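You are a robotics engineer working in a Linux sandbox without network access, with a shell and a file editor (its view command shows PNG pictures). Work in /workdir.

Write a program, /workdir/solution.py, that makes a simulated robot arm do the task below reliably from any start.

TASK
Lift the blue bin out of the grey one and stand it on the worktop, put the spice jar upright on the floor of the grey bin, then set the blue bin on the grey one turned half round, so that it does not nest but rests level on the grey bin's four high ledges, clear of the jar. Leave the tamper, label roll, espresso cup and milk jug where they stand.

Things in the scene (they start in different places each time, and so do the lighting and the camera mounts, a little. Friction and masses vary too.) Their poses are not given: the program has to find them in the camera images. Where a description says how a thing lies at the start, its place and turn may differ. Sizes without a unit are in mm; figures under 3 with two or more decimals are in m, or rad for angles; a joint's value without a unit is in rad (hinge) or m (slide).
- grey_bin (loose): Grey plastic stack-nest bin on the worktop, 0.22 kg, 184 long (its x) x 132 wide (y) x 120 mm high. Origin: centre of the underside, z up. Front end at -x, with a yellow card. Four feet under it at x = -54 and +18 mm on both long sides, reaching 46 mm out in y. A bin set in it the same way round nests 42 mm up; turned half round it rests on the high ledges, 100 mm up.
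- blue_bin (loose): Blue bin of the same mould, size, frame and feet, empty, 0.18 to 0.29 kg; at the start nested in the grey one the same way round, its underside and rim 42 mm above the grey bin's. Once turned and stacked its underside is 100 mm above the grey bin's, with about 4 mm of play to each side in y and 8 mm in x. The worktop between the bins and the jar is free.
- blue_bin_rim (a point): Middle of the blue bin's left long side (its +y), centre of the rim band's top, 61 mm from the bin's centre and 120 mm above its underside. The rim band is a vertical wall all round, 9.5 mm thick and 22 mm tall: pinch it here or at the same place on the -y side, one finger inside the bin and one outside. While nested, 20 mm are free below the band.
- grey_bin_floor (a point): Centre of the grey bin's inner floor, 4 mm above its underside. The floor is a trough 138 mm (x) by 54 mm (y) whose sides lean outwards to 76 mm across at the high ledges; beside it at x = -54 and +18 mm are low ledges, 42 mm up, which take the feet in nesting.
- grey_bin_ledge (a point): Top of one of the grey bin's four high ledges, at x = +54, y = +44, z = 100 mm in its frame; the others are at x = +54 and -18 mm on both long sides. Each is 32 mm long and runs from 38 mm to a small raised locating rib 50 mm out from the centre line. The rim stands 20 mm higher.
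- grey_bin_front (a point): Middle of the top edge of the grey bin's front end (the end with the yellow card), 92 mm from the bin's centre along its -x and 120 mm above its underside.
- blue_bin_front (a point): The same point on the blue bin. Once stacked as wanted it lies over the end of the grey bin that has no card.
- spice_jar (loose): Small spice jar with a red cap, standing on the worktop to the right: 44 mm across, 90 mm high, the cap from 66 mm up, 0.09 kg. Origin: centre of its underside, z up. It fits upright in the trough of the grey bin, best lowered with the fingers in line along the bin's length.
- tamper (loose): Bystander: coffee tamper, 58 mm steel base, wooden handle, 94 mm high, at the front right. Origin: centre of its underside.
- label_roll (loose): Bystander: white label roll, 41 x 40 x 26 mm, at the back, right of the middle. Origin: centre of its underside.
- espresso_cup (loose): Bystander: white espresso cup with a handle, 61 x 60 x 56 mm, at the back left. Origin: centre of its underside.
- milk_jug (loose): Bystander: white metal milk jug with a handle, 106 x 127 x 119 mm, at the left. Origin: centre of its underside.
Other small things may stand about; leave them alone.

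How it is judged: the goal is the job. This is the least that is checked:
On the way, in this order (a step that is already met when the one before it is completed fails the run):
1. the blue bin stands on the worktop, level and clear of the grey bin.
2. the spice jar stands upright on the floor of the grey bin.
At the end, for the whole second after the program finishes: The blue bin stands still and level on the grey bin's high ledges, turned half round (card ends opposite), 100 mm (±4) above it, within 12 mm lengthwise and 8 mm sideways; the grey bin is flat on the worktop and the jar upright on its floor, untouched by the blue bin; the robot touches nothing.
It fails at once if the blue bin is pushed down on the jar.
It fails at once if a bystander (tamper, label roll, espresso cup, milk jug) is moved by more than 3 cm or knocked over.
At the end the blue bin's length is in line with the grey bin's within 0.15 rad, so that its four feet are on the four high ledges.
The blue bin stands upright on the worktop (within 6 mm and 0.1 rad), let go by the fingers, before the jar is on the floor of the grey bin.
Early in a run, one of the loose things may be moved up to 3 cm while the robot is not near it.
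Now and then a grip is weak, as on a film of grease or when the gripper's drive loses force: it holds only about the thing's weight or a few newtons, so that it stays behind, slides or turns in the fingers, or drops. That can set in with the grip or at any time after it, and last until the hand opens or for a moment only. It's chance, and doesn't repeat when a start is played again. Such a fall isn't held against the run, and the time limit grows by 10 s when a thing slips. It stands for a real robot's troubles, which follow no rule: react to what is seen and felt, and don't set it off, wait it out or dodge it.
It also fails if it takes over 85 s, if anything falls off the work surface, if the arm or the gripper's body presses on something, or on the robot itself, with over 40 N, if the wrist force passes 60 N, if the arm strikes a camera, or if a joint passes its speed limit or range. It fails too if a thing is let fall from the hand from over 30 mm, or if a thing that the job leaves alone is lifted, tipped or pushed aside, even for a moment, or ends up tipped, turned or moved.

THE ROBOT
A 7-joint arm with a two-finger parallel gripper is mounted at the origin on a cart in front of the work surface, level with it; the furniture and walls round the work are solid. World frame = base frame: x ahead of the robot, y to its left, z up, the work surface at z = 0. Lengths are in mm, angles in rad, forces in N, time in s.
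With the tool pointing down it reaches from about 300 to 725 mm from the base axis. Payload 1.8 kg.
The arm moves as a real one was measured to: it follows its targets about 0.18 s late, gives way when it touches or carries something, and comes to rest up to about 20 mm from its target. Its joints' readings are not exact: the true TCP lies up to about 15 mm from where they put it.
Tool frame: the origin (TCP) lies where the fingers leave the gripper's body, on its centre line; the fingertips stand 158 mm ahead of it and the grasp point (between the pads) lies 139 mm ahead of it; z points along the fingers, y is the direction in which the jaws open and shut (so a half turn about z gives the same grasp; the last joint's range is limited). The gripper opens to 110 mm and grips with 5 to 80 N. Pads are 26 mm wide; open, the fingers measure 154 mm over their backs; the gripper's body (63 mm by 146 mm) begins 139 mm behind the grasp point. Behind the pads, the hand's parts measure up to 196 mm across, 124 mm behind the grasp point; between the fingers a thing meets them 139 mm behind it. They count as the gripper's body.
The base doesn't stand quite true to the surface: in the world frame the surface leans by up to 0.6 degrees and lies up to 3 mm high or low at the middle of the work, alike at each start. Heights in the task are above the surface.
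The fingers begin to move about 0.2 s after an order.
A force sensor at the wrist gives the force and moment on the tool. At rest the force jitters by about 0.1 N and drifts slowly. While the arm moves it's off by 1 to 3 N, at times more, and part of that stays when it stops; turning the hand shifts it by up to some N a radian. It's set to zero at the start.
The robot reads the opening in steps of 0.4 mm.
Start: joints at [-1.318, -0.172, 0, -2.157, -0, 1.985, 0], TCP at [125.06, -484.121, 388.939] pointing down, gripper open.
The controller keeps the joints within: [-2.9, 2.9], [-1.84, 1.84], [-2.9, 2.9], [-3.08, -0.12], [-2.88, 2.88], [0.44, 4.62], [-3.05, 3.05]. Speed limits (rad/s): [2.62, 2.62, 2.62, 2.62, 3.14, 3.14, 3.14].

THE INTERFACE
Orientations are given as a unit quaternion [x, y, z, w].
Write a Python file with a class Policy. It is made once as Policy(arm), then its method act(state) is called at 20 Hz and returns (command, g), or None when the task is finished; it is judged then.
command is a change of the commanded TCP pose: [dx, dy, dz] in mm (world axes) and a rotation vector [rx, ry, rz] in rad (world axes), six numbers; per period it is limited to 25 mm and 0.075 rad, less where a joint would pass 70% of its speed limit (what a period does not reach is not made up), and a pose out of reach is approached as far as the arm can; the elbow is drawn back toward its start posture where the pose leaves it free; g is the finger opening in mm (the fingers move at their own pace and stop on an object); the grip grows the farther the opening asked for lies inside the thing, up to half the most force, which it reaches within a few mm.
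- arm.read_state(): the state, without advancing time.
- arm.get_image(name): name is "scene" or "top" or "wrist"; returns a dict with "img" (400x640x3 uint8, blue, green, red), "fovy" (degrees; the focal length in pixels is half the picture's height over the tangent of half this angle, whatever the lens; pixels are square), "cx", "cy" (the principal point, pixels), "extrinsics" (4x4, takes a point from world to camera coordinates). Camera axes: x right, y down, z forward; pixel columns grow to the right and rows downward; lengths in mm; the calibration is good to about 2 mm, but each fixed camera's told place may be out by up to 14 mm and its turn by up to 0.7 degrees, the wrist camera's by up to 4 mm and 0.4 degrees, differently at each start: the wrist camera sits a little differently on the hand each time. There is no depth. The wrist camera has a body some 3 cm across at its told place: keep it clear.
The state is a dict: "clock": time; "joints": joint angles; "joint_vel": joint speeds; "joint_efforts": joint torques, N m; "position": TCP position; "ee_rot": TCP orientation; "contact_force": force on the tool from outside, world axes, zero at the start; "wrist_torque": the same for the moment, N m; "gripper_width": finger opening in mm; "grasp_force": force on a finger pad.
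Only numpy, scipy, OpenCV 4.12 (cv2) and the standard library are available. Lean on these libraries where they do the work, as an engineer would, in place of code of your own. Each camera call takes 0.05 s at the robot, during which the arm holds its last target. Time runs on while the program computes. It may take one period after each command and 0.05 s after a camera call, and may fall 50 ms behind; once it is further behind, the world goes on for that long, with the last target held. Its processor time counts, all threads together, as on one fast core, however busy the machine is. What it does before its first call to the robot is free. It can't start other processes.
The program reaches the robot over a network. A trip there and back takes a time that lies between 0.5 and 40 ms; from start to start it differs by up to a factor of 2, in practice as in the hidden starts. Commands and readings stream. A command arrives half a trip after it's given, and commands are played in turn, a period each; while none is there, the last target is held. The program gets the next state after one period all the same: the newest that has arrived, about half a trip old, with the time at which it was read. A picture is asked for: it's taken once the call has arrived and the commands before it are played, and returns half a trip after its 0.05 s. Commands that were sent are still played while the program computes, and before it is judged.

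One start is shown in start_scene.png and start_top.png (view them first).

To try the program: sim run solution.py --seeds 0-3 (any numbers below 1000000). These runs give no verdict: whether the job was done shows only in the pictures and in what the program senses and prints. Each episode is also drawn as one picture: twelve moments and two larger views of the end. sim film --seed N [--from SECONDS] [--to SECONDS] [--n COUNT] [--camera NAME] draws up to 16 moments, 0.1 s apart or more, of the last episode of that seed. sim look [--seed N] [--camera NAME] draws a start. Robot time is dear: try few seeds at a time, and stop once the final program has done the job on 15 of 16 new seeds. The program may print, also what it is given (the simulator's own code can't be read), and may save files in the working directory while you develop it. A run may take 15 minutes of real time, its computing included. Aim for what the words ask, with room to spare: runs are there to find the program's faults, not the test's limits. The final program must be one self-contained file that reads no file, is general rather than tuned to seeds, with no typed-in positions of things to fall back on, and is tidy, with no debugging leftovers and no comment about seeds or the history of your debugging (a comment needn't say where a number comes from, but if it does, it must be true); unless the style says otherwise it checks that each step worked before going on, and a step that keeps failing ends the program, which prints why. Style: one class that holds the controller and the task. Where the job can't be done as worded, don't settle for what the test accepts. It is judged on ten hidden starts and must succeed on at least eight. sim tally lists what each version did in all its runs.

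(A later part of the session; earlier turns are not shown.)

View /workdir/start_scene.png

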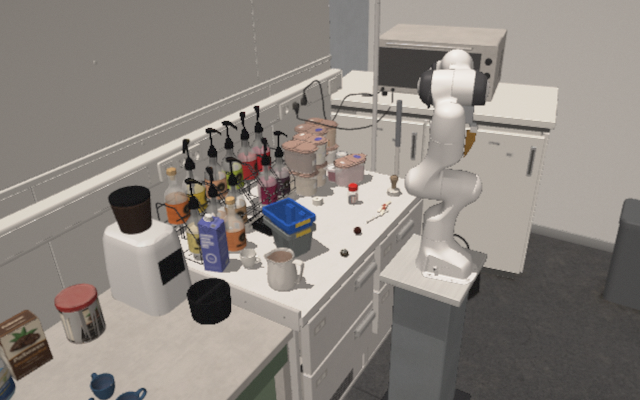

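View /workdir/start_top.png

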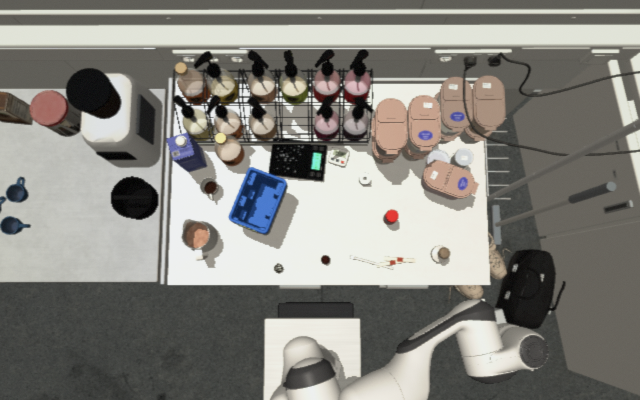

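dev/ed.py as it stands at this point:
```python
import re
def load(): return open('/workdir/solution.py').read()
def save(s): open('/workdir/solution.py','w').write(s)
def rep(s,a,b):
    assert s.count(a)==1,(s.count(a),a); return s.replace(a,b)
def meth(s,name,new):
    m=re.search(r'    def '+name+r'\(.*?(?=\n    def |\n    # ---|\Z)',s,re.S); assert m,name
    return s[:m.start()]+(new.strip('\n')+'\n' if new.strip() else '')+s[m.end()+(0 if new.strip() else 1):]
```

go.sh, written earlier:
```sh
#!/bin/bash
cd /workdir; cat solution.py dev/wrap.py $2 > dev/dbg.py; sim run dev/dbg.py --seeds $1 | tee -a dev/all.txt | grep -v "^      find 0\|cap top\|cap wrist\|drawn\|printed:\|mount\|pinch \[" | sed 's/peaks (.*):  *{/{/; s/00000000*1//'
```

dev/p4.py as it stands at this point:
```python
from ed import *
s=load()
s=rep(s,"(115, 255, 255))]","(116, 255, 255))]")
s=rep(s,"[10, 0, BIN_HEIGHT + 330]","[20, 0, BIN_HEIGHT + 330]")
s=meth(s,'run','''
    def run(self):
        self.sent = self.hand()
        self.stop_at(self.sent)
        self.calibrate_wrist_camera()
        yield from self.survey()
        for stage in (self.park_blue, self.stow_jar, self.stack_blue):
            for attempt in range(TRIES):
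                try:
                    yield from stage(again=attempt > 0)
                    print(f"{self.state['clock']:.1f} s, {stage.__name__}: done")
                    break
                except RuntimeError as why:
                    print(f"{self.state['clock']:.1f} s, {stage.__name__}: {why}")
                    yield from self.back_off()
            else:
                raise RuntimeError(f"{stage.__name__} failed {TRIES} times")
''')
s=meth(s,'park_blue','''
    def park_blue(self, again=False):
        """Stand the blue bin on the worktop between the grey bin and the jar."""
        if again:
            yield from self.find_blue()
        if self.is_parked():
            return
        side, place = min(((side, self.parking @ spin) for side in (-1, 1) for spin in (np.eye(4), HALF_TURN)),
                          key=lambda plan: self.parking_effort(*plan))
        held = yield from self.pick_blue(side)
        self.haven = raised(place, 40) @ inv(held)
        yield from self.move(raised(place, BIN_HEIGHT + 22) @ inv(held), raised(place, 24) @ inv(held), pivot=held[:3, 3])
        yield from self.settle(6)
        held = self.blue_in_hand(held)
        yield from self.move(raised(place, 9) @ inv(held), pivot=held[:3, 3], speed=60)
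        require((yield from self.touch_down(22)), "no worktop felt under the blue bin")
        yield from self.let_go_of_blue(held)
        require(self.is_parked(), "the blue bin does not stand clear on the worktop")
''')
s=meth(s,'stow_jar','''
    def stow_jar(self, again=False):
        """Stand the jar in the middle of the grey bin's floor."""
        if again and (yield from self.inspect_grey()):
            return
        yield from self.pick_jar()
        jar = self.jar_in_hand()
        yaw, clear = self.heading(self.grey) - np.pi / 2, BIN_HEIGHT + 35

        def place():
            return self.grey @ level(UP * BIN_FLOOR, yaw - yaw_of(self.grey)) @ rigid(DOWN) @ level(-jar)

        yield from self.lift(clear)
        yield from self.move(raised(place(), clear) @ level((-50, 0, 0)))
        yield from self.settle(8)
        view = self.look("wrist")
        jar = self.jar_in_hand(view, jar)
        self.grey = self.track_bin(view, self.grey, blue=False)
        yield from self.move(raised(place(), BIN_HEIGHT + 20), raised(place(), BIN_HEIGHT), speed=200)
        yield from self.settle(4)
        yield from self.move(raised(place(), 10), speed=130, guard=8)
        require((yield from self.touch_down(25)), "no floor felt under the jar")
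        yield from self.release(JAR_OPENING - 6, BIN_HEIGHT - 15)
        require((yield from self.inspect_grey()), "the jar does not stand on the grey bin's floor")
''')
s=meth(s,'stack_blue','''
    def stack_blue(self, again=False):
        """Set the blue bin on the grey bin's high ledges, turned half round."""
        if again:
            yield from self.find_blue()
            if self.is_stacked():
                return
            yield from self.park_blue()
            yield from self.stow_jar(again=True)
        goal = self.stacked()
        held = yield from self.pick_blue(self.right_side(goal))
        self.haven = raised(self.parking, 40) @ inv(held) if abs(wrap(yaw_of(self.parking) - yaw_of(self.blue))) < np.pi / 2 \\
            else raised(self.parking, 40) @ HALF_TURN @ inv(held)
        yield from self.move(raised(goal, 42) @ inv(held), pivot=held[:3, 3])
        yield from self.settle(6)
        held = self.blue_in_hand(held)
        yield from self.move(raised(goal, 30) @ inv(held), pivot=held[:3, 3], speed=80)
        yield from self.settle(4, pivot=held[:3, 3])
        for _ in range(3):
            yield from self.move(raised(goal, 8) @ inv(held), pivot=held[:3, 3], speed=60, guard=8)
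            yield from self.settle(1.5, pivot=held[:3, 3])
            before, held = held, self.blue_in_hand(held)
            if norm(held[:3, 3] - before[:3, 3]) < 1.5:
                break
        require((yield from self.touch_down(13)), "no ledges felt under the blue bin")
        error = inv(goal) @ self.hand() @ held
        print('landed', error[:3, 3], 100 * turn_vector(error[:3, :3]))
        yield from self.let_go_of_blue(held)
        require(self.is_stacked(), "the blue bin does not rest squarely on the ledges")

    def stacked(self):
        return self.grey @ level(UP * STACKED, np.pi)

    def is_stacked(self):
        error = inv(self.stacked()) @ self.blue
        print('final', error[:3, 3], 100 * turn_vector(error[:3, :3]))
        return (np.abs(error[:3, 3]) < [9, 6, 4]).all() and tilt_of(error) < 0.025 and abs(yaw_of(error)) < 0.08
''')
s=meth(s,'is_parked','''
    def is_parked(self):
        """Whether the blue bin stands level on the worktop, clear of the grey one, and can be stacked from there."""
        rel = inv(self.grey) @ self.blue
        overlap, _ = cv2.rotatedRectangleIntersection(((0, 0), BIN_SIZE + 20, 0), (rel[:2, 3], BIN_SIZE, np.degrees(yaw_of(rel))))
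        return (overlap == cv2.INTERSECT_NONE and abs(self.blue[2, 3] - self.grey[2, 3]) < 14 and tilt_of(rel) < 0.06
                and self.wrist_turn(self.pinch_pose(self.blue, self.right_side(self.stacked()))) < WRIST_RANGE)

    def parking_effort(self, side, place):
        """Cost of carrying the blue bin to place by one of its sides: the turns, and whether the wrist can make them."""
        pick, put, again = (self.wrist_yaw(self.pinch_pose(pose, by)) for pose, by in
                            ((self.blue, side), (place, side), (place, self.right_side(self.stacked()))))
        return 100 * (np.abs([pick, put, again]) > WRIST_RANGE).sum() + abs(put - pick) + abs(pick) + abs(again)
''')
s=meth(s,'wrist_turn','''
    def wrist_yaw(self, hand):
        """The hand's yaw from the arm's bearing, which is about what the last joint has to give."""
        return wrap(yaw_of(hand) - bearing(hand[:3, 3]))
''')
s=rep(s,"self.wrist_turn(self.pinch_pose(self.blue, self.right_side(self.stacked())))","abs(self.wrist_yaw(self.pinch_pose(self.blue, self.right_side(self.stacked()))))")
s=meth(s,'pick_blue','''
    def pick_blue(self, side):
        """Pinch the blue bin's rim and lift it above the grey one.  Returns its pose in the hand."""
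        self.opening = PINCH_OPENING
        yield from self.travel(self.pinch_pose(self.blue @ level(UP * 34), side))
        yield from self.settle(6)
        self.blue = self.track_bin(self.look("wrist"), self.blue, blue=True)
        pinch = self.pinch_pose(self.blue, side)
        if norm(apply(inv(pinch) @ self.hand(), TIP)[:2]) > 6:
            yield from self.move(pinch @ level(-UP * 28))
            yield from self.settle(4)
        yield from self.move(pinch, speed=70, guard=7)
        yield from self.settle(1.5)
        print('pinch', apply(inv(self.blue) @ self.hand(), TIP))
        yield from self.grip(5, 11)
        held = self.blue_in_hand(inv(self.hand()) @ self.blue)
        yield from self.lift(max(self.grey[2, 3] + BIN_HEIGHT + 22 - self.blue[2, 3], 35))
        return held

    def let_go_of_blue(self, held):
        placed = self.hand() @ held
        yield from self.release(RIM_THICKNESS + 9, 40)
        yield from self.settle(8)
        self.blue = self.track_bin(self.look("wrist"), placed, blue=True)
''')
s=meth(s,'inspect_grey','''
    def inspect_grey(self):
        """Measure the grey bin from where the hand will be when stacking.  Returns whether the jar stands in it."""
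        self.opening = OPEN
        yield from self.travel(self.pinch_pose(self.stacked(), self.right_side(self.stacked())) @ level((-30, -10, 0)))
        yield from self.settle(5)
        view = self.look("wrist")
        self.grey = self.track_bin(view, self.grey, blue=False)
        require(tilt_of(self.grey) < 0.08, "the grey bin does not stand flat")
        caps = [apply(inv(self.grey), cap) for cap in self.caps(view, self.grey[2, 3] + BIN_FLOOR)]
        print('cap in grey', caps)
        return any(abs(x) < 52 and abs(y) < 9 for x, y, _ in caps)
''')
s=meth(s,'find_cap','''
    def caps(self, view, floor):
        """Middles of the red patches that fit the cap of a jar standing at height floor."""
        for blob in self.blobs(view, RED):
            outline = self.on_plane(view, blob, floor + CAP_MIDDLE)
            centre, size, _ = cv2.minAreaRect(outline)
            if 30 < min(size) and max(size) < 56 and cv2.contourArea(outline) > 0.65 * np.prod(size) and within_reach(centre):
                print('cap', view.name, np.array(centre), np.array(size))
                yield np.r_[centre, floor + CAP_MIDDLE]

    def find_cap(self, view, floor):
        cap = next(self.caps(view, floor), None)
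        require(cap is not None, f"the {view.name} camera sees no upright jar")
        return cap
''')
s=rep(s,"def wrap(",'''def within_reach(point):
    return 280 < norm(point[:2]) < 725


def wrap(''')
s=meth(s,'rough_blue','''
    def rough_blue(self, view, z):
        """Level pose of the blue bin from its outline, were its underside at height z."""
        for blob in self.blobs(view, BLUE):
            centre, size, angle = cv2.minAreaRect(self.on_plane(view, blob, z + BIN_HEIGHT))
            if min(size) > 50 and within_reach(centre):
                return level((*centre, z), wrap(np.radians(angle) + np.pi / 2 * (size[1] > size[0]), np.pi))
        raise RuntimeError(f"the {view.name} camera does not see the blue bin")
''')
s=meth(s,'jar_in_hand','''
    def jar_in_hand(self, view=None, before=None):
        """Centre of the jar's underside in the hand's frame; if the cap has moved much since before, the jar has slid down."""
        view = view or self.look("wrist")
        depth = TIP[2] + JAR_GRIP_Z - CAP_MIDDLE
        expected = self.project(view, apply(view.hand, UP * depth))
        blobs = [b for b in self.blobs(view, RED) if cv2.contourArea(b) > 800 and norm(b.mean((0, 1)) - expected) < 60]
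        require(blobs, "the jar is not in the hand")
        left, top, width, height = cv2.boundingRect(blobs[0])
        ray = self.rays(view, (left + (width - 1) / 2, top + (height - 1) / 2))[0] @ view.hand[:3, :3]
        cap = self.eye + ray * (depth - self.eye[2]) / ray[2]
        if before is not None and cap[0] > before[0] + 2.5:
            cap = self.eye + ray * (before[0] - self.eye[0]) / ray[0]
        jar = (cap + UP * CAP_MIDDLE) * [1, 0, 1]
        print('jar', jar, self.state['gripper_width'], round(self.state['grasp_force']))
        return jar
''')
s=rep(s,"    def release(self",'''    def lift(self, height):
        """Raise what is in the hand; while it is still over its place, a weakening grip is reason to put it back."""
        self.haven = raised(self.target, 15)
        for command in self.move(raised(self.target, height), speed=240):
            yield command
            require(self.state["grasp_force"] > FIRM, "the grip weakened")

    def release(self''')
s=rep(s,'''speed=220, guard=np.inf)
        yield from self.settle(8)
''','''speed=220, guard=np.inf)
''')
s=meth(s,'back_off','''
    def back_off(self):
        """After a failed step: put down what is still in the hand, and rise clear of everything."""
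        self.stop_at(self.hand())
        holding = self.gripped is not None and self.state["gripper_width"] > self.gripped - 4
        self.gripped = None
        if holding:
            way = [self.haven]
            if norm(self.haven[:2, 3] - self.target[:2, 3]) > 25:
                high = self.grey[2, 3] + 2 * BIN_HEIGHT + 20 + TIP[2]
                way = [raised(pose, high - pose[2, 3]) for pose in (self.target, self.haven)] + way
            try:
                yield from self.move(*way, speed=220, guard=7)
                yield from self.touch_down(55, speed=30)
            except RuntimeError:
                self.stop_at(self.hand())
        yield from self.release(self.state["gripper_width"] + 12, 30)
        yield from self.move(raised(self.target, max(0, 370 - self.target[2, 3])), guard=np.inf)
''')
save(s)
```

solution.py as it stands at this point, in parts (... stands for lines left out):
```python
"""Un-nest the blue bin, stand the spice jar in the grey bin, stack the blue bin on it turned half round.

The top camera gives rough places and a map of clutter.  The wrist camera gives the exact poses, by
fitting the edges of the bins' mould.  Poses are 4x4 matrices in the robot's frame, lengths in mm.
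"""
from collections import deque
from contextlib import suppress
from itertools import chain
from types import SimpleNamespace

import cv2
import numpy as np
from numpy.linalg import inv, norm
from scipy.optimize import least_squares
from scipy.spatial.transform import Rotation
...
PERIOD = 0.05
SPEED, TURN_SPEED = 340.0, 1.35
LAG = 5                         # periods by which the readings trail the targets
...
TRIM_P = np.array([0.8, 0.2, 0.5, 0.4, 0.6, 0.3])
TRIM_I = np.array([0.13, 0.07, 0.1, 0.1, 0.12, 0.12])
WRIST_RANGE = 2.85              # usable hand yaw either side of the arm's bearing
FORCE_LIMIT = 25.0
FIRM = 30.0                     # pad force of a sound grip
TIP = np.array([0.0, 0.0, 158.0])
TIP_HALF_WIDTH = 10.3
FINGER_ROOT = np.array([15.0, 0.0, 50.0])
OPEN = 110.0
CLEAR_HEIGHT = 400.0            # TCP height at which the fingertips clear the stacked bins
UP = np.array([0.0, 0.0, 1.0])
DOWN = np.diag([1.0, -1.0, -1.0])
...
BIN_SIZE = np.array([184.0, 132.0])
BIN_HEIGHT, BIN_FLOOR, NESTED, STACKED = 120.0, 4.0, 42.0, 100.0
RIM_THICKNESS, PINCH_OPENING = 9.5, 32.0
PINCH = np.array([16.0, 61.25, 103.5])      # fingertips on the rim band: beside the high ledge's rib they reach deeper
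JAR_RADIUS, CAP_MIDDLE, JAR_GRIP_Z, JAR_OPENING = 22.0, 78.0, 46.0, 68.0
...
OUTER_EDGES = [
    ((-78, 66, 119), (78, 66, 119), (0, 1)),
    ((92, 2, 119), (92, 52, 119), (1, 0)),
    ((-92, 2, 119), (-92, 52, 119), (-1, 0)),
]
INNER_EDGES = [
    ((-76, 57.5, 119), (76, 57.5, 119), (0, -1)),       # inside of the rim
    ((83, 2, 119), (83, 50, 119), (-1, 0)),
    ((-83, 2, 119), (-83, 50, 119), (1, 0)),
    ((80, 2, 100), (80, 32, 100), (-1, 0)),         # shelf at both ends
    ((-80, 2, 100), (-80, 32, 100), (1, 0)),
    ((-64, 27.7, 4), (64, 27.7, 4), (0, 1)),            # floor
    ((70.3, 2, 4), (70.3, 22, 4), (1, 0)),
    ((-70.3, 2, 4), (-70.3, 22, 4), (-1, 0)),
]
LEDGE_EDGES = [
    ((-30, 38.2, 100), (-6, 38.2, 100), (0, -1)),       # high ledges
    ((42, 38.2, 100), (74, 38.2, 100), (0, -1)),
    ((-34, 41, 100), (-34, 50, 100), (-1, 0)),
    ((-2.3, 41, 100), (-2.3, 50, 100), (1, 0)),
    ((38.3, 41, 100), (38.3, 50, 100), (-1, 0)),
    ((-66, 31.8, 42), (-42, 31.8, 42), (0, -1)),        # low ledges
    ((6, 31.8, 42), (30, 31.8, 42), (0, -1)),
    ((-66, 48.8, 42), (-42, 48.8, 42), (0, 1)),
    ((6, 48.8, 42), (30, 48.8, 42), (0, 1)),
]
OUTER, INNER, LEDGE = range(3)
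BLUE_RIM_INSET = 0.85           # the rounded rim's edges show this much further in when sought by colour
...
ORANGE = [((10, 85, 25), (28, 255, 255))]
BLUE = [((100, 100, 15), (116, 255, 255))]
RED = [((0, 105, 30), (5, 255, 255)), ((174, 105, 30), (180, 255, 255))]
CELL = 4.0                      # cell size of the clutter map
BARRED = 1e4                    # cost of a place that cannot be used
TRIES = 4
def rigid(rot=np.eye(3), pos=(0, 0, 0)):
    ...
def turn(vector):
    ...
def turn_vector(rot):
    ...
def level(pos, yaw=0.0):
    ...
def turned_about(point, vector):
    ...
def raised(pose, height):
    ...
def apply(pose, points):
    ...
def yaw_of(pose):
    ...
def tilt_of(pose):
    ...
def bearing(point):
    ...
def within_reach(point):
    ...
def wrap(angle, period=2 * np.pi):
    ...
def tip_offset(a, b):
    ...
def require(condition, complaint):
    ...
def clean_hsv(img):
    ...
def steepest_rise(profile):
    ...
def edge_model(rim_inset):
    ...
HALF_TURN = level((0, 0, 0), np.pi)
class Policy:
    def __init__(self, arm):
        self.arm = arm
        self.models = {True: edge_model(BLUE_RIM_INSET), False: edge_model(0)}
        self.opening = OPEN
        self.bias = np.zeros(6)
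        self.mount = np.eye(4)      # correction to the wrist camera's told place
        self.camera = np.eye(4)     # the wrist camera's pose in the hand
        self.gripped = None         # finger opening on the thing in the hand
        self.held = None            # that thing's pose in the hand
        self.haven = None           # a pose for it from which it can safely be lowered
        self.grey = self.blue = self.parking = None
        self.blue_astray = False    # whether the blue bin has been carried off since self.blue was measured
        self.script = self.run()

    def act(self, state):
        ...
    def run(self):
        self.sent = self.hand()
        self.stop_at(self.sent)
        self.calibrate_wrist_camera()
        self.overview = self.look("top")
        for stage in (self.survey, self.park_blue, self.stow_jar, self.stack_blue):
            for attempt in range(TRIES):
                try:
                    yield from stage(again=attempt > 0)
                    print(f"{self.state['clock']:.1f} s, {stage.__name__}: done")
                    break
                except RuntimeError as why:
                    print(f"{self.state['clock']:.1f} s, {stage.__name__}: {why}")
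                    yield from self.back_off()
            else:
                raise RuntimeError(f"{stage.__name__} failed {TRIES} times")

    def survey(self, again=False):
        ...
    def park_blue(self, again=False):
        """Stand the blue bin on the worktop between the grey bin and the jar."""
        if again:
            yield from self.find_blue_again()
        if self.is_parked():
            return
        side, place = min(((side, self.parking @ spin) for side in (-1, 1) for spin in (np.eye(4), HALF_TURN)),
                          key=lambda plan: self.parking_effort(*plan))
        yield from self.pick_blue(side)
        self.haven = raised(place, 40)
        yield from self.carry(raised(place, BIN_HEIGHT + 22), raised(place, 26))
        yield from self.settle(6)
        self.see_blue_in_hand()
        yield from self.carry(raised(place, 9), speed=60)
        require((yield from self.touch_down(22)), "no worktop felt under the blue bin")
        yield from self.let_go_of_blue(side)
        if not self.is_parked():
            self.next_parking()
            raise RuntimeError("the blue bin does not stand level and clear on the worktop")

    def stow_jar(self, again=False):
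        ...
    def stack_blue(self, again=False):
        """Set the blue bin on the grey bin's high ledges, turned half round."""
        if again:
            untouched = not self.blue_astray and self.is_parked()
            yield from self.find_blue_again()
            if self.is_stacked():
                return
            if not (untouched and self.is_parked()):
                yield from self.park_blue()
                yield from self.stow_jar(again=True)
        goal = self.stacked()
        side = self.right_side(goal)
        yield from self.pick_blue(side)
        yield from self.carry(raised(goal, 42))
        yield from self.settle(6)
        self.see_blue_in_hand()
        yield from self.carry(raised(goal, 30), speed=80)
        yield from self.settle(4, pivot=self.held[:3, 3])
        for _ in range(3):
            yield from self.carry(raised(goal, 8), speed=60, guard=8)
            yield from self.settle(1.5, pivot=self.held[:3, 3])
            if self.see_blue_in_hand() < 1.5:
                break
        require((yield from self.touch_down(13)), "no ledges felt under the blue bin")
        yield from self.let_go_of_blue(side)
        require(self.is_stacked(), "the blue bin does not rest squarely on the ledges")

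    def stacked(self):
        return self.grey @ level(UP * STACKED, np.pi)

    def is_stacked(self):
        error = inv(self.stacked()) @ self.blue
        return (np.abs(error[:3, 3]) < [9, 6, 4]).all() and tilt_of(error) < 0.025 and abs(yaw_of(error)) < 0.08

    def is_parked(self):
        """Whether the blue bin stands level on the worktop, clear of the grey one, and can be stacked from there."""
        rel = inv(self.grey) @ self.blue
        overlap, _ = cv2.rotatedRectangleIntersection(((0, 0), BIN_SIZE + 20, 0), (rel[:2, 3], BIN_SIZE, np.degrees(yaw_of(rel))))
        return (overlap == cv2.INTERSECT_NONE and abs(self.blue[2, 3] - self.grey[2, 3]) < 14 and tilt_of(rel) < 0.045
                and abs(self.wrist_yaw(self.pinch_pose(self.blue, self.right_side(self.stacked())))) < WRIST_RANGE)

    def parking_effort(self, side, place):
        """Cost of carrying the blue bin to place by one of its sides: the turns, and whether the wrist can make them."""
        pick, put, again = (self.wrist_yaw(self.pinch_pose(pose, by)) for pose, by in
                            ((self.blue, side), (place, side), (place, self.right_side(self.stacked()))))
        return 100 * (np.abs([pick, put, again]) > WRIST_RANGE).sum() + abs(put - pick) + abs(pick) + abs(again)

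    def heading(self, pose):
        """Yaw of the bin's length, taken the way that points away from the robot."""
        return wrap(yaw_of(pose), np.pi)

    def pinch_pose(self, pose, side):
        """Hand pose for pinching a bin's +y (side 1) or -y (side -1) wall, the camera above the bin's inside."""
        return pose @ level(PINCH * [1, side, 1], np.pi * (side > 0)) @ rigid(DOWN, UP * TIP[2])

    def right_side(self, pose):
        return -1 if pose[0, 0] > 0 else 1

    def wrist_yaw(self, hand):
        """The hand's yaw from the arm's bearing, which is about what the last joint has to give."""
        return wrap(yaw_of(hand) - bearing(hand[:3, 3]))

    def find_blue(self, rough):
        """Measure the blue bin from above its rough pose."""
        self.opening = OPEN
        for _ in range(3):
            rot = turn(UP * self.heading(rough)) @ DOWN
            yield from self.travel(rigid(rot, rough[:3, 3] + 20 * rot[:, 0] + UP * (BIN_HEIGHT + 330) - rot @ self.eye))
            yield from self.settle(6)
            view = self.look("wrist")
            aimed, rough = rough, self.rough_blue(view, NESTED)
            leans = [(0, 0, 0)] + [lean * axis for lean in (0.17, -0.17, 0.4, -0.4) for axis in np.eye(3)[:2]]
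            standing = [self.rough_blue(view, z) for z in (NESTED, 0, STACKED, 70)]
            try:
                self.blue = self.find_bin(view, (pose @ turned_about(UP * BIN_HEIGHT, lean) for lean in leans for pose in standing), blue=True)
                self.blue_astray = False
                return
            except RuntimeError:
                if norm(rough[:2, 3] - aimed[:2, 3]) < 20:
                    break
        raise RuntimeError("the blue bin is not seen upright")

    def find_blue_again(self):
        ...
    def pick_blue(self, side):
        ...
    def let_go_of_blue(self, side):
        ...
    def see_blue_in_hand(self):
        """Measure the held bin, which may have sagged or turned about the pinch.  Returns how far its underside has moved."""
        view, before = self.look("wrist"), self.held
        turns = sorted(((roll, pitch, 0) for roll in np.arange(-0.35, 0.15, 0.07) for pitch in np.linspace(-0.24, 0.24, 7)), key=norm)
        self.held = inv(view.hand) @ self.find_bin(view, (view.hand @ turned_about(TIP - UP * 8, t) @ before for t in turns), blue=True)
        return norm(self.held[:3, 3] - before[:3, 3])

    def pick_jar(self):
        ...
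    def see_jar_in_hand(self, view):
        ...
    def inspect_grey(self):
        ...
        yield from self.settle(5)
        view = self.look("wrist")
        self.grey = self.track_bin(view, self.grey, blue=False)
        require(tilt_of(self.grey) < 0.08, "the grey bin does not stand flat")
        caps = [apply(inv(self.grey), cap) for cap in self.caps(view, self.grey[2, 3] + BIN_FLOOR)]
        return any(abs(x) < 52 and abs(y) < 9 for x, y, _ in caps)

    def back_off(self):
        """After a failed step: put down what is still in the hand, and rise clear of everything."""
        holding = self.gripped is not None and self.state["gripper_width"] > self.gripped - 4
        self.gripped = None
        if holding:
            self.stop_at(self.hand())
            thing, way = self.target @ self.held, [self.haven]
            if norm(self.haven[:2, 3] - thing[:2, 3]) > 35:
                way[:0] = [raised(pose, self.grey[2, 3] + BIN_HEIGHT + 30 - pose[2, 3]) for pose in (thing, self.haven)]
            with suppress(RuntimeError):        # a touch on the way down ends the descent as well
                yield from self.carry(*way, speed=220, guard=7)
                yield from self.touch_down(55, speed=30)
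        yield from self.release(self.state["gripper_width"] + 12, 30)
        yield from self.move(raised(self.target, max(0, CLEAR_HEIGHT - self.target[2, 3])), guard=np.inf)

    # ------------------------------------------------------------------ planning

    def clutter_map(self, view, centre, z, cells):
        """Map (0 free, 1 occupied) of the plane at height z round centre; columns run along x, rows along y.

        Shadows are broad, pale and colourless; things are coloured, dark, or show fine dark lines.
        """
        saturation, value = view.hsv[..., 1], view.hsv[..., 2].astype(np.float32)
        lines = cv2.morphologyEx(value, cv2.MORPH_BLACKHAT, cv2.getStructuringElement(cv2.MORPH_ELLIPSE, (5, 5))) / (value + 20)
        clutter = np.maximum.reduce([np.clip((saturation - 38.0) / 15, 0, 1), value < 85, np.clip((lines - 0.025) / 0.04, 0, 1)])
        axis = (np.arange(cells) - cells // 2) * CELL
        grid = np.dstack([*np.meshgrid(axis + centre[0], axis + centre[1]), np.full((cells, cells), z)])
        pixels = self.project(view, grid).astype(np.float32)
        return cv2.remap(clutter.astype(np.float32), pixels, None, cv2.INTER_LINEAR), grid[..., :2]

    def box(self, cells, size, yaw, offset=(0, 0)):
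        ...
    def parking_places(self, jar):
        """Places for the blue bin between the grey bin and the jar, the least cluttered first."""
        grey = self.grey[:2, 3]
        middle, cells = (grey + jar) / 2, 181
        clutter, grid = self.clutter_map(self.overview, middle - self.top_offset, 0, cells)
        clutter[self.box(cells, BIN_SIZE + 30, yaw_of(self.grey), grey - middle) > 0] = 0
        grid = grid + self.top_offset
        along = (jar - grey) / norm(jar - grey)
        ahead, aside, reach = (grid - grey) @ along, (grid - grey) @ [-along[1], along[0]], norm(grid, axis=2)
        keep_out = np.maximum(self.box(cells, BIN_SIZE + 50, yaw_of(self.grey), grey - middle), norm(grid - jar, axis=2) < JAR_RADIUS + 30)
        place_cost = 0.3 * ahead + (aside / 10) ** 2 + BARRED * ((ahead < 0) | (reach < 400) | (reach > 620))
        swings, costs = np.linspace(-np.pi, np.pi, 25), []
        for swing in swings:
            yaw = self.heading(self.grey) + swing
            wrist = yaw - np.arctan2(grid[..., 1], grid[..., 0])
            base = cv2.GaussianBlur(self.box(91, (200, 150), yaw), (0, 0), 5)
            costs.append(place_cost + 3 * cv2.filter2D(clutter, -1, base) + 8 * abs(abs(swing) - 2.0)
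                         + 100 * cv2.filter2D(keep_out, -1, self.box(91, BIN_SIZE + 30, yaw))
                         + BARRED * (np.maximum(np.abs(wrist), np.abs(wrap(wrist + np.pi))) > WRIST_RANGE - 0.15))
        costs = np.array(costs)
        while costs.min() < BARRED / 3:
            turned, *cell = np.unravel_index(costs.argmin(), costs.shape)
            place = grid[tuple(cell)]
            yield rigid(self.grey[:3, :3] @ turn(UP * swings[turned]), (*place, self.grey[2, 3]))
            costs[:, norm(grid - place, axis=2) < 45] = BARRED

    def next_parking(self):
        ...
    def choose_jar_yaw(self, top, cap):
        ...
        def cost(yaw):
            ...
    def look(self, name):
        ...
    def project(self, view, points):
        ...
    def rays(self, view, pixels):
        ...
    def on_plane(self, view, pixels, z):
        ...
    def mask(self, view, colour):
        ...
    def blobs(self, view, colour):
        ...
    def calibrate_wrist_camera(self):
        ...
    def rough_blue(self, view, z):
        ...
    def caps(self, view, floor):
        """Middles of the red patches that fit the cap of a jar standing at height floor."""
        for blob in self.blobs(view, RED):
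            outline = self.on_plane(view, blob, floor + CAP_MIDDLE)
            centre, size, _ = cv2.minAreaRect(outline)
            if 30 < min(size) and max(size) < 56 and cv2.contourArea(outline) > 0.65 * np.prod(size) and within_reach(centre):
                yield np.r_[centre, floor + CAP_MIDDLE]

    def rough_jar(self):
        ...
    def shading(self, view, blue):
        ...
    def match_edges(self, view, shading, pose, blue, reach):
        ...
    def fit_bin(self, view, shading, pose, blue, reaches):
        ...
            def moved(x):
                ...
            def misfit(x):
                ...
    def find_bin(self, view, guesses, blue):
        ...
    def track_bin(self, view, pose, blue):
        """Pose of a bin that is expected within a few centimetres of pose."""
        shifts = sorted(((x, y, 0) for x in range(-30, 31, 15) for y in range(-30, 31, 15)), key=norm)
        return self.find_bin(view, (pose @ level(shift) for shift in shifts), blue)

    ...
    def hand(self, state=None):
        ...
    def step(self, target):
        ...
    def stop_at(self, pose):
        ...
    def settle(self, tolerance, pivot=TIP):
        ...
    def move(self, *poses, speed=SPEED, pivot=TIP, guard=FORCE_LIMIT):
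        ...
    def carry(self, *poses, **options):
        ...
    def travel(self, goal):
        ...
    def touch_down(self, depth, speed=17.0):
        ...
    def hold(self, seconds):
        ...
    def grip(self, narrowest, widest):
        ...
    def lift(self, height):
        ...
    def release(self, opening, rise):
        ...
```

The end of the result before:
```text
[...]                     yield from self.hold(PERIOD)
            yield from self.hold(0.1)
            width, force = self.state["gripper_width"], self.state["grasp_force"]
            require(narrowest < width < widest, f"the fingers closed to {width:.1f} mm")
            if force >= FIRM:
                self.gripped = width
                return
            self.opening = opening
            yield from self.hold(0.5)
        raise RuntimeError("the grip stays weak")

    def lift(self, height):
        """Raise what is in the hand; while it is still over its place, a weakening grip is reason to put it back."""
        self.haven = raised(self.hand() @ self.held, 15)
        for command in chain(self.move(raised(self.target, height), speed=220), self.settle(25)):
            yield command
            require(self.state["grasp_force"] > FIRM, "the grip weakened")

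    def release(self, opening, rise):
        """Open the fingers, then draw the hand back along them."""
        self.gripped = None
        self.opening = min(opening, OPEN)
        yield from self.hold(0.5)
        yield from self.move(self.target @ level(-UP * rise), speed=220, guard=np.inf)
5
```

```bash
cd /workdir; cat > dev/p11.py <<'E'
from ed import *
s=load()
s=meth(s,'back_off','''
    def back_off(self):
        """After a failed step: put down what is still in the hand, and rise clear of everything."""
        if self.gripped is not None and self.state["gripper_width"] > self.gripped - 4:
            self.stop_at(self.hand())
            thing, high = self.target @ self.held, self.grey[2, 3] + BIN_HEIGHT + 30
            with suppress(RuntimeError):        # a touch ends the quick part of the way
                if norm(self.haven[:2, 3] - thing[:2, 3]) > 35:
                    yield from self.carry(*[raised(pose, high - pose[2, 3]) for pose in (thing, self.haven)])
                    yield from self.settle(12)
                yield from self.carry(self.haven, speed=200, guard=8)
            with suppress(RuntimeError):        # if the thing falls out now, there is nothing left to put down
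                yield from self.touch_down(self.target[2, 3] - TIP[2], speed=28)
        yield from self.release(self.state["gripper_width"] + 12, 30)
        yield from self.move(raised(self.target, max(0, CLEAR_HEIGHT - self.target[2, 3])), guard=np.inf)
''')
s=rep(s,'''            if 30 < min(size) and max(size) < 56 and cv2.contourArea(outline) > 0.65 * np.prod(size) and within_reach(centre):
''','''            round_and_full = min(size) > 0.75 * max(size) and cv2.contourArea(outline) > 0.65 * np.prod(size)
            if round_and_full and (36 if view.name == "wrist" else 30) < min(size) < 52 and within_reach(centre):
''')
def take(s,name):
    m=re.search(r'    def '+name+r'\(.*?\n(?=\n    def |\n    # ---)\n',s,re.S); return s[:m.start()]+s[m.end():],m.group(0)
moved=''
for n in ('stacked','is_stacked','is_parked','heading','right_side','pinch_pose','wrist_yaw','parking_effort'):
    s,t=take(s,n); moved+=t
s=rep(s,"planning\n\n","planning\n\n"+moved)
s=rep(s,"    def find_blue(self, rough):","    # ------------------------------------------------------------------ finding and handling\n\n    def find_blue(self, rough):")
s=rep(s,"    def right_side(self, pose):\n",'    def right_side(self, pose):\n        """Which of the bin\'s long sides is on the robot\'s right."""\n')
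s=rep(s,"    def stacked(self):\n",'    def stacked(self):\n        """Where the blue bin has to end up."""\n')
s=rep(s,'''        overlap, _ = cv2.rotatedRectangleIntersection(((0, 0), BIN_SIZE + 20, 0), (rel[:2, 3], BIN_SIZE, np.degrees(yaw_of(rel))))
''','''        outline = (rel[:2, 3], BIN_SIZE, np.degrees(yaw_of(rel)))
        overlap, _ = cv2.rotatedRectangleIntersection(((0, 0), BIN_SIZE + 20, 0), outline)
''')
s=rep(s,'''            try:
                self.blue = self.find_bin(view, (pose @ turned_about(UP * BIN_HEIGHT, lean) for lean in leans for pose in standing), blue=True)
''','''            guesses = (pose @ turned_about(UP * BIN_HEIGHT, lean) for lean in leans for pose in standing)
            try:
                self.blue = self.find_bin(view, guesses, blue=True)
''')
s=rep(s,'''        turns = sorted(((roll, pitch, 0) for roll in np.arange(-0.35, 0.15, 0.07) for pitch in np.linspace(-0.24, 0.24, 7)), key=norm)
        self.held = inv(view.hand) @ self.find_bin(view, (view.hand @ turned_about(TIP - UP * 8, t) @ before for t in turns), blue=True)
''','''        turns = sorted(product(np.linspace(-0.35, 0.14, 8), np.linspace(-0.24, 0.24, 7), [0]), key=norm)
        guesses = (view.hand @ turned_about(TIP - UP * 8, vector) @ before for vector in turns)
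        self.held = inv(view.hand) @ self.find_bin(view, guesses, blue=True)
''')
s=rep(s,"sorted(((x, y, 0) for x in range(-30, 31, 15) for y in range(-30, 31, 15)), key=norm)","sorted(product(range(-30, 31, 15), range(-30, 31, 15), [0]), key=norm)")
s=rep(s,"import chain","import chain, product")
s=rep(s,'''        keep_out = np.maximum(self.box(cells, BIN_SIZE + 50, yaw_of(self.grey), grey - middle), norm(grid - jar, axis=2) < JAR_RADIUS + 30)
''','''        keep_out = self.box(cells, BIN_SIZE + 50, yaw_of(self.grey), grey - middle)
        keep_out[norm(grid - jar, axis=2) < JAR_RADIUS + 30] = 1
''')
s=rep(s,'''        lines = cv2.morphologyEx(value, cv2.MORPH_BLACKHAT, cv2.getStructuringElement(cv2.MORPH_ELLIPSE, (5, 5))) / (value + 20)
''','''        disc = cv2.getStructuringElement(cv2.MORPH_ELLIPSE, (5, 5))
        lines = cv2.morphologyEx(value, cv2.MORPH_BLACKHAT, disc) / (value + 20)
''')
s=rep(s,"(-1, 0)),         # shelf","(-1, 0)),             # shelf")
s=rep(s,'''        self.grey = self.blue = self.parking = None
''','''        self.grey = self.blue = None                # the bins as last measured
        self.overview = self.top_offset = None      # the first top view, and the shift from it to the arm's frame
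        self.parking = self.parkings = None         # where the blue bin is to stand meanwhile, and the next best places
''')
s=rep(s,'''        self.opening = OPEN
        self.bias = np.zeros(6)
''','''        self.state = None
        self.target = self.trail = self.sent = None     # the wanted hand pose, its recent past, and the commanded pose
        self.bias = np.zeros(6)
        self.opening = OPEN
''')
s=rep(s,"        self.gripped = None         # finger","        self.eye = None             # and its place there\n        self.gripped = None         # finger")
s=rep(s,"self.models = {True: edge_model(BLUE_RIM_INSET), False: edge_model(0)}","self.models = {True: edge_model(BLUE_RIM_INSET), False: edge_model(0)}      # by whether the bin is blue")
s=rep(s,"        for stage in (self.survey","        for stage in (self.survey")
save(s)
E
(cd dev; python3 p11.py); python3 -m pyflakes solution.py 2>/dev/null; awk 'length>130{print FNR": "$0}' solution.py; sed -n '/finding and handling/,/--- vision/p' solution.py
cat >> dev/wrap.py <<'E'
    def is_stacked(self):
        e=inv(self.stacked())@self.blue; print('final',e[:3,3],100*turn_vector(e[:3,:3])); return super().is_stacked()
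    def caps(self,view,floor):
        for c in super().caps(view,floor):
            if self.grey is not None and norm((c-self.grey[:3,3])[:2])<80: print('cap in grey',apply(inv(self.grey),c))
            yield c
E
echo "[(1,2.3,14),(3,2.5,14),(3,3.8,14),(2,2.9,46)]" > dev/cases.txt; rm -rf dev/case; mkdir dev/case; dev/go.sh 31-34 dev/weak.py
```

```text
522:             return yaw_of(self.blue) + np.pi / 2 + np.pi * (np.sin(yaw_of(self.blue) - bearing(cap)) > 0)    # it fell into the blue bin
    # ------------------------------------------------------------------ finding and handling

    def find_blue(self, rough):
        """Measure the blue bin from above its rough pose."""
        self.opening = OPEN
        for _ in range(3):
            rot = turn(UP * self.heading(rough)) @ DOWN
            yield from self.travel(rigid(rot, rough[:3, 3] + 20 * rot[:, 0] + UP * (BIN_HEIGHT + 330) - rot @ self.eye))
            yield from self.settle(6)
            view = self.look("wrist")
            aimed, rough = rough, self.rough_blue(view, NESTED)
            leans = [(0, 0, 0)] + [lean * axis for lean in (0.17, -0.17, 0.4, -0.4) for axis in np.eye(3)[:2]]
            standing = [self.rough_blue(view, z) for z in (NESTED, 0, STACKED, 70)]
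            guesses = (pose @ turned_about(UP * BIN_HEIGHT, lean) for lean in leans for pose in standing)
            try:
                self.blue = self.find_bin(view, guesses, blue=True)
                self.blue_astray = False
                return
            except RuntimeError:
                if norm(rough[:2, 3] - aimed[:2, 3]) < 20:
                    break
        raise RuntimeError("the blue bin is not seen upright")

    def find_blue_again(self):
        """If the blue bin may be anywhere, start from the scene camera, whose view the arm does not block."""
        rough = self.blue
        if self.blue_astray:
            rough = level(self.rough_blue(self.look("scene"), -20)[:3, 3] + UP * 60, yaw_of(self.grey))
        yield from self.find_blue(rough)

    def pick_blue(self, side):
        """Pinch the blue bin's rim and lift the bin above the grey one."""
        self.opening = PINCH_OPENING
        yield from self.travel(self.pinch_pose(self.blue @ level(UP * 38), side))
        yield from self.settle(6)
        self.blue = self.track_bin(self.look("wrist"), self.blue, blue=True)
        pinch = self.pinch_pose(self.blue, side)
        if norm(apply(inv(pinch) @ self.hand(), TIP)[:2]) > 6:
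            yield from self.move(pinch @ level(-UP * 30))
            yield from self.settle(4)
        yield from self.move(pinch, speed=70, guard=7)
        yield from self.settle(1.5)
        yield from self.grip(4.5, 11)
        self.held = inv(self.hand()) @ self.blue
        self.see_blue_in_hand()
        yield from self.lift(max(self.grey[2, 3] + BIN_HEIGHT + 26 - self.blue[2, 3], 35))
        self.see_blue_in_hand()
        self.blue_astray = True

    def let_go_of_blue(self, side):
        """Let go of the blue bin and measure how it stands."""
        placed = self.hand() @ self.held
        yield from self.release(RIM_THICKNESS + 9, 35)
        yield from self.move(self.pinch_pose(raised(placed, 55), side) @ level((-30, -10, 0)))
        self.opening = OPEN
        yield from self.hold(0.3)
        yield from self.settle(8)
        self.blue = self.track_bin(self.look("wrist"), placed, blue=True)
        self.blue_astray = False

    def see_blue_in_hand(self):
        """Measure the held bin, which may have sagged or turned about the pinch.  Returns how far its underside has moved."""
        view, before = self.look("wrist"), self.held
        turns = sorted(product(np.linspace(-0.35, 0.14, 8), np.linspace(-0.24, 0.24, 7), [0]), key=norm)
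        guesses = (view.hand @ turned_about(TIP - UP * 8, vector) @ before for vector in turns)
        self.held = inv(view.hand) @ self.find_bin(view, guesses, blue=True)
        return norm(self.held[:3, 3] - before[:3, 3])

    def pick_jar(self):
        """Grip the jar from above, the hand turned to where there is most room, and lift it above the bins."""
        top, rough = self.rough_jar()
        yaw = self.choose_jar_yaw(top, rough)
        floor = self.grey[2, 3]
        rot = self.grey[:3, :3] @ turn(UP * (yaw - yaw_of(self.grey))) @ DOWN
        self.opening = JAR_OPENING
        yield from self.travel(rigid(rot, np.r_[rough[:2] + self.top_offset, floor + 165] - rot @ TIP))
        yield from self.settle(5)
        cap = next(self.caps(self.look("wrist"), floor), None)
        require(cap is not None, "the jar is not seen upright")
        grasp = rigid(rot, cap + rot[:, 2] * (CAP_MIDDLE - JAR_GRIP_Z) - rot @ TIP)
        yield from self.move(grasp @ level(-UP * 85), grasp, speed=150, guard=8)
        yield from self.settle(2)
        yield from self.grip(35, 48)
        self.held = None
        self.see_jar_in_hand(self.look("wrist"))
        yield from self.lift(BIN_HEIGHT + 35)
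        require(self.see_jar_in_hand(self.look("wrist")) < 12, "the jar slides in the fingers")

    def see_jar_in_hand(self, view):
        """Measure the held jar by its cap, a clear shift of which means it has slid down.  Returns how far it has."""
        depth = TIP[2] + JAR_GRIP_Z - CAP_MIDDLE
        expected = self.project(view, apply(view.hand, UP * depth))
        blobs = [b for b in self.blobs(view, RED) if cv2.contourArea(b) > 800 and norm(b.mean((0, 1)) - expected) < 60]
        require(blobs, "the jar is not seen in the hand")
        left, top, width, height = cv2.boundingRect(blobs[0])
        ray = self.rays(view, (left + (width - 1) / 2, top + (height - 1) / 2))[0] @ view.hand[:3, :3]
        cap = self.eye + ray * (depth - self.eye[2]) / ray[2]
        if self.held is not None and cap[0] > self.held[0, 3] + 2.5:
            cap = self.eye + ray * (self.held[0, 3] - self.eye[0]) / ray[0]
        self.held = rigid(DOWN, (cap[0], 0, cap[2] + CAP_MIDDLE))
        return cap[2] - depth

    def inspect_grey(self):
        """Measure the grey bin from where the hand will be when stacking.  Returns whether the jar stands in it."""
        self.opening = OPEN
        yield from self.travel(self.pinch_pose(self.stacked(), self.right_side(self.stacked())) @ level((-30, -10, 0)))
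        yield from self.settle(5)
        view = self.look("wrist")
        self.grey = self.track_bin(view, self.grey, blue=False)
        require(tilt_of(self.grey) < 0.08, "the grey bin does not stand flat")
        caps = [apply(inv(self.grey), cap) for cap in self.caps(view, self.grey[2, 3] + BIN_FLOOR)]
        return any(abs(x) < 52 and abs(y) < 9 for x, y, _ in caps)

    def back_off(self):
        """After a failed step: put down what is still in the hand, and rise clear of everything."""
        if self.gripped is not None and self.state["gripper_width"] > self.gripped - 4:
            self.stop_at(self.hand())
            thing, high = self.target @ self.held, self.grey[2, 3] + BIN_HEIGHT + 30
            with suppress(RuntimeError):        # a touch ends the quick part of the way
                if norm(self.haven[:2, 3] - thing[:2, 3]) > 35:
                    yield from self.carry(*[raised(pose, high - pose[2, 3]) for pose in (thing, self.haven)])
                    yield from self.settle(12)
                yield from self.carry(self.haven, speed=200, guard=8)
            with suppress(RuntimeError):        # if the thing falls out now, there is nothing left to put down
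                yield from self.touch_down(self.target[2, 3] - TIP[2], speed=28)
        yield from self.release(self.state["gripper_width"] + 12, 30)
        yield from self.move(raised(self.target, max(0, CLEAR_HEIGHT - self.target[2, 3])), guard=np.inf)

    # ------------------------------------------------------------------ planning

    def stacked(self):
        """Where the blue bin has to end up."""
        return self.grey @ level(UP * STACKED, np.pi)

    def is_stacked(self):
        error = inv(self.stacked()) @ self.blue
        return (np.abs(error[:3, 3]) < [9, 6, 4]).all() and tilt_of(error) < 0.025 and abs(yaw_of(error)) < 0.08

    def is_parked(self):
        """Whether the blue bin stands level on the worktop, clear of the grey one, and can be stacked from there."""
        rel = inv(self.grey) @ self.blue
        outline = (rel[:2, 3], BIN_SIZE, np.degrees(yaw_of(rel)))
        overlap, _ = cv2.rotatedRectangleIntersection(((0, 0), BIN_SIZE + 20, 0), outline)
        return (overlap == cv2.INTERSECT_NONE and abs(self.blue[2, 3] - self.grey[2, 3]) < 14 and tilt_of(rel) < 0.045
                and abs(self.wrist_yaw(self.pinch_pose(self.blue, self.right_side(self.stacked())))) < WRIST_RANGE)

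    def heading(self, pose):
        """Yaw of the bin's length, taken the way that points away from the robot."""
        return wrap(yaw_of(pose), np.pi)

    def right_side(self, pose):
        """Which of the bin's long sides is on the robot's right."""
        return -1 if pose[0, 0] > 0 else 1

    def pinch_pose(self, pose, side):
        """Hand pose for pinching a bin's +y (side 1) or -y (side -1) wall, the camera above the bin's inside."""
        return pose @ level(PINCH * [1, side, 1], np.pi * (side > 0)) @ rigid(DOWN, UP * TIP[2])

    def wrist_yaw(self, hand):
        """The hand's yaw from the arm's bearing, which is about what the last joint has to give."""
        return wrap(yaw_of(hand) - bearing(hand[:3, 3]))

    def parking_effort(self, side, place):
        """Cost of carrying the blue bin to place by one of its sides: the turns, and whether the wrist can make them."""
        pick, put, again = (self.wrist_yaw(self.pinch_pose(pose, by)) for pose, by in
                            ((self.blue, side), (place, side), (place, self.right_side(self.stacked()))))
        return 100 * (np.abs([pick, put, again]) > WRIST_RANGE).sum() + abs(put - pick) + abs(pick) + abs(again)

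    def clutter_map(self, view, centre, z, cells):
        """Map (0 free, 1 occupied) of the plane at height z round centre; columns run along x, rows along y.

        Shadows are broad, pale and colourless; things are coloured, dark, or show fine dark lines.
        """
        saturation, value = view.hsv[..., 1], view.hsv[..., 2].astype(np.float32)
        disc = cv2.getStructuringElement(cv2.MORPH_ELLIPSE, (5, 5))
        lines = cv2.morphologyEx(value, cv2.MORPH_BLACKHAT, disc) / (value + 20)
        clutter = np.maximum.reduce([np.clip((saturation - 38.0) / 15, 0, 1), value < 85, np.clip((lines - 0.025) / 0.04, 0, 1)])
        axis = (np.arange(cells) - cells // 2) * CELL
        grid = np.dstack([*np.meshgrid(axis + centre[0], axis + centre[1]), np.full((cells, cells), z)])
        pixels = self.project(view, grid).astype(np.float32)
        return cv2.remap(clutter.astype(np.float32), pixels, None, cv2.INTER_LINEAR), grid[..., :2]

    def box(self, cells, size, yaw, offset=(0, 0)):
        """Mask of a rectangle turned by yaw, offset from the middle of a map."""
        mask = np.zeros((cells, cells), np.float32)
        corners = cv2.boxPoints((np.divide(offset, CELL) + cells // 2, np.divide(size, CELL), np.degrees(yaw)))
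        return cv2.fillConvexPoly(mask, np.round(corners).astype(np.int32), 1.0)

    def parking_places(self, jar):
        """Places for the blue bin between the grey bin and the jar, the least cluttered first."""
        grey = self.grey[:2, 3]
        middle, cells = (grey + jar) / 2, 181
        clutter, grid = self.clutter_map(self.overview, middle - self.top_offset, 0, cells)
        clutter[self.box(cells, BIN_SIZE + 30, yaw_of(self.grey), grey - middle) > 0] = 0
        grid = grid + self.top_offset
        along = (jar - grey) / norm(jar - grey)
        ahead, aside, reach = (grid - grey) @ along, (grid - grey) @ [-along[1], along[0]], norm(grid, axis=2)
        keep_out = self.box(cells, BIN_SIZE + 50, yaw_of(self.grey), grey - middle)
        keep_out[norm(grid - jar, axis=2) < JAR_RADIUS + 30] = 1
        place_cost = 0.3 * ahead + (aside / 10) ** 2 + BARRED * ((ahead < 0) | (reach < 400) | (reach > 620))
        swings, costs = np.linspace(-np.pi, np.pi, 25), []
        for swing in swings:
            yaw = self.heading(self.grey) + swing
            wrist = yaw - np.arctan2(grid[..., 1], grid[..., 0])
            base = cv2.GaussianBlur(self.box(91, (200, 150), yaw), (0, 0), 5)
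            costs.append(place_cost + 3 * cv2.filter2D(clutter, -1, base) + 8 * abs(abs(swing) - 2.0)
                         + 100 * cv2.filter2D(keep_out, -1, self.box(91, BIN_SIZE + 30, yaw))
                         + BARRED * (np.maximum(np.abs(wrist), np.abs(wrap(wrist + np.pi))) > WRIST_RANGE - 0.15))
        costs = np.array(costs)
        while costs.min() < BARRED / 3:
            turned, *cell = np.unravel_index(costs.argmin(), costs.shape)
            place = grid[tuple(cell)]
            yield rigid(self.grey[:3, :3] @ turn(UP * swings[turned]), (*place, self.grey[2, 3]))
            costs[:, norm(grid - place, axis=2) < 45] = BARRED

    def next_parking(self):
        self.parking = next(self.parkings, None)
        require(self.parking is not None, "no room for the blue bin on the worktop")

    def choose_jar_yaw(self, top, cap):
        """The hand yaw that keeps the fingers, the hand and its camera furthest from the jar's neighbours."""
        if (np.abs(apply(inv(self.blue), cap + np.r_[self.top_offset, 0])[:2]) < BIN_SIZE / 2).all():
            return yaw_of(self.blue) + np.pi / 2 + np.pi * (np.sin(yaw_of(self.blue) - bearing(cap)) > 0)    # it fell into the blue bin
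        cells = 81
        clutter, grid = self.clutter_map(top, cap, 60, cells)
        clutter[norm(grid - cap[:2], axis=2) < JAR_RADIUS + 10] = 0
        clutter += self.box(cells, BIN_SIZE, yaw_of(self.blue), self.blue[:2, 3] - self.top_offset - cap[:2])
        clutter = cv2.GaussianBlur(clutter, (0, 0), 3.5)
        wanted = self.heading(self.grey) - np.pi / 2

        def cost(yaw):
            camera = (turn(UP * yaw) @ DOWN @ self.eye)[:2]
            body = np.maximum(self.box(cells, (80, 180), yaw), self.box(cells, (70, 70), yaw, camera))
            return (clutter * (4 * self.box(cells, (40, 140), yaw) + body)).sum() + 10 * abs(yaw - wanted)

        return min(bearing(cap) + np.linspace(-WRIST_RANGE + 0.15, WRIST_RANGE - 0.15, 37), key=cost)

    # ------------------------------------------------------------------ vision
seed 31: ran (71.68 s, 1.19 s of it while the program computed)
  {'wrist_N': 4.62, 'joint_speed': 0.62}
    CASE (3, 3.8, 14)
    5.0 s, survey: done
    15.1 s, park_blue: done
    cap in grey [-1.1   0.73 82.05]
    32.9 s, stow_jar: done
    WEAK at 42.02 0.0
    42.5 s, stack_blue: the thing slipped out of the fingers
    WEAK over 42.54 0.8
    final [-4.58 17.59 -2.89] [18.11  0.27 -1.37]
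    cap in grey [ 1.44 -5.97 81.93]
    final [-1.79  2.28 -0.05] [ 0.02 -0.   -0.41]
    70.1 s, stack_blue: done
    log 49 t 70.1
seed 32: ran (55.8 s, 0.17 s of it while the program computed)
  {'wrist_N': 4.04, 'joint_speed': 0.55}
    CASE (2, 2.9, 46)
    4.6 s, survey: done
    14.8 s, park_blue: done
    WEAK at 22.61 0.2
    23.1 s, stow_jar: the thing slipped out of the fingers
    WEAK over 23.11 26.8
    cap in grey [-1.24 -1.74 82.03]
    41.4 s, stow_jar: done
    final [-1.3   1.16 -0.21] [ 0.24 -0.26 -0.64]
    54.3 s, stack_blue: done
    log 50 t 54.3
seed 33: ran (55.84 s, 3.47 s of it while the program computed)
  {'wrist_N': 3.97, 'joint_speed': 0.54}
    CASE (3, 2.5, 14)
    4.8 s, survey: done
    14.8 s, park_blue: done
    cap in grey [-1.85 -2.02 82.06]
    30.1 s, stow_jar: done
    WEAK at 37.67 0.0
    38.1 s, stack_blue: the thing slipped out of the fingers
    WEAK over 38.17 0.8
    42.3 s, stack_blue: the blue bin is not seen upright
    47.5 s, stack_blue: the blue bin is not seen upright
    52.8 s, stack_blue: the blue bin is not seen upright
    Stopped: stack_blue failed 4 times
    log 51 t 54.4
seed 34: ran (34.2 s, 3.38 s of it while the program computed)
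  {'wrist_N': 4.23, 'joint_speed': 0.49}
    CASE (1, 2.3, 14)
    4.6 s, survey: done
    WEAK at 10.63 0.0
    11.1 s, park_blue: the thing slipped out of the fingers
    WEAK over 11.13 0.8
    17.6 s, park_blue: the blue bin is not seen upright
    24.3 s, park_blue: the blue bin is not seen upright
    31.2 s, park_blue: the blue bin is not seen upright
    Stopped: park_blue failed 4 times
    log 48 t 32.7
4 run
```

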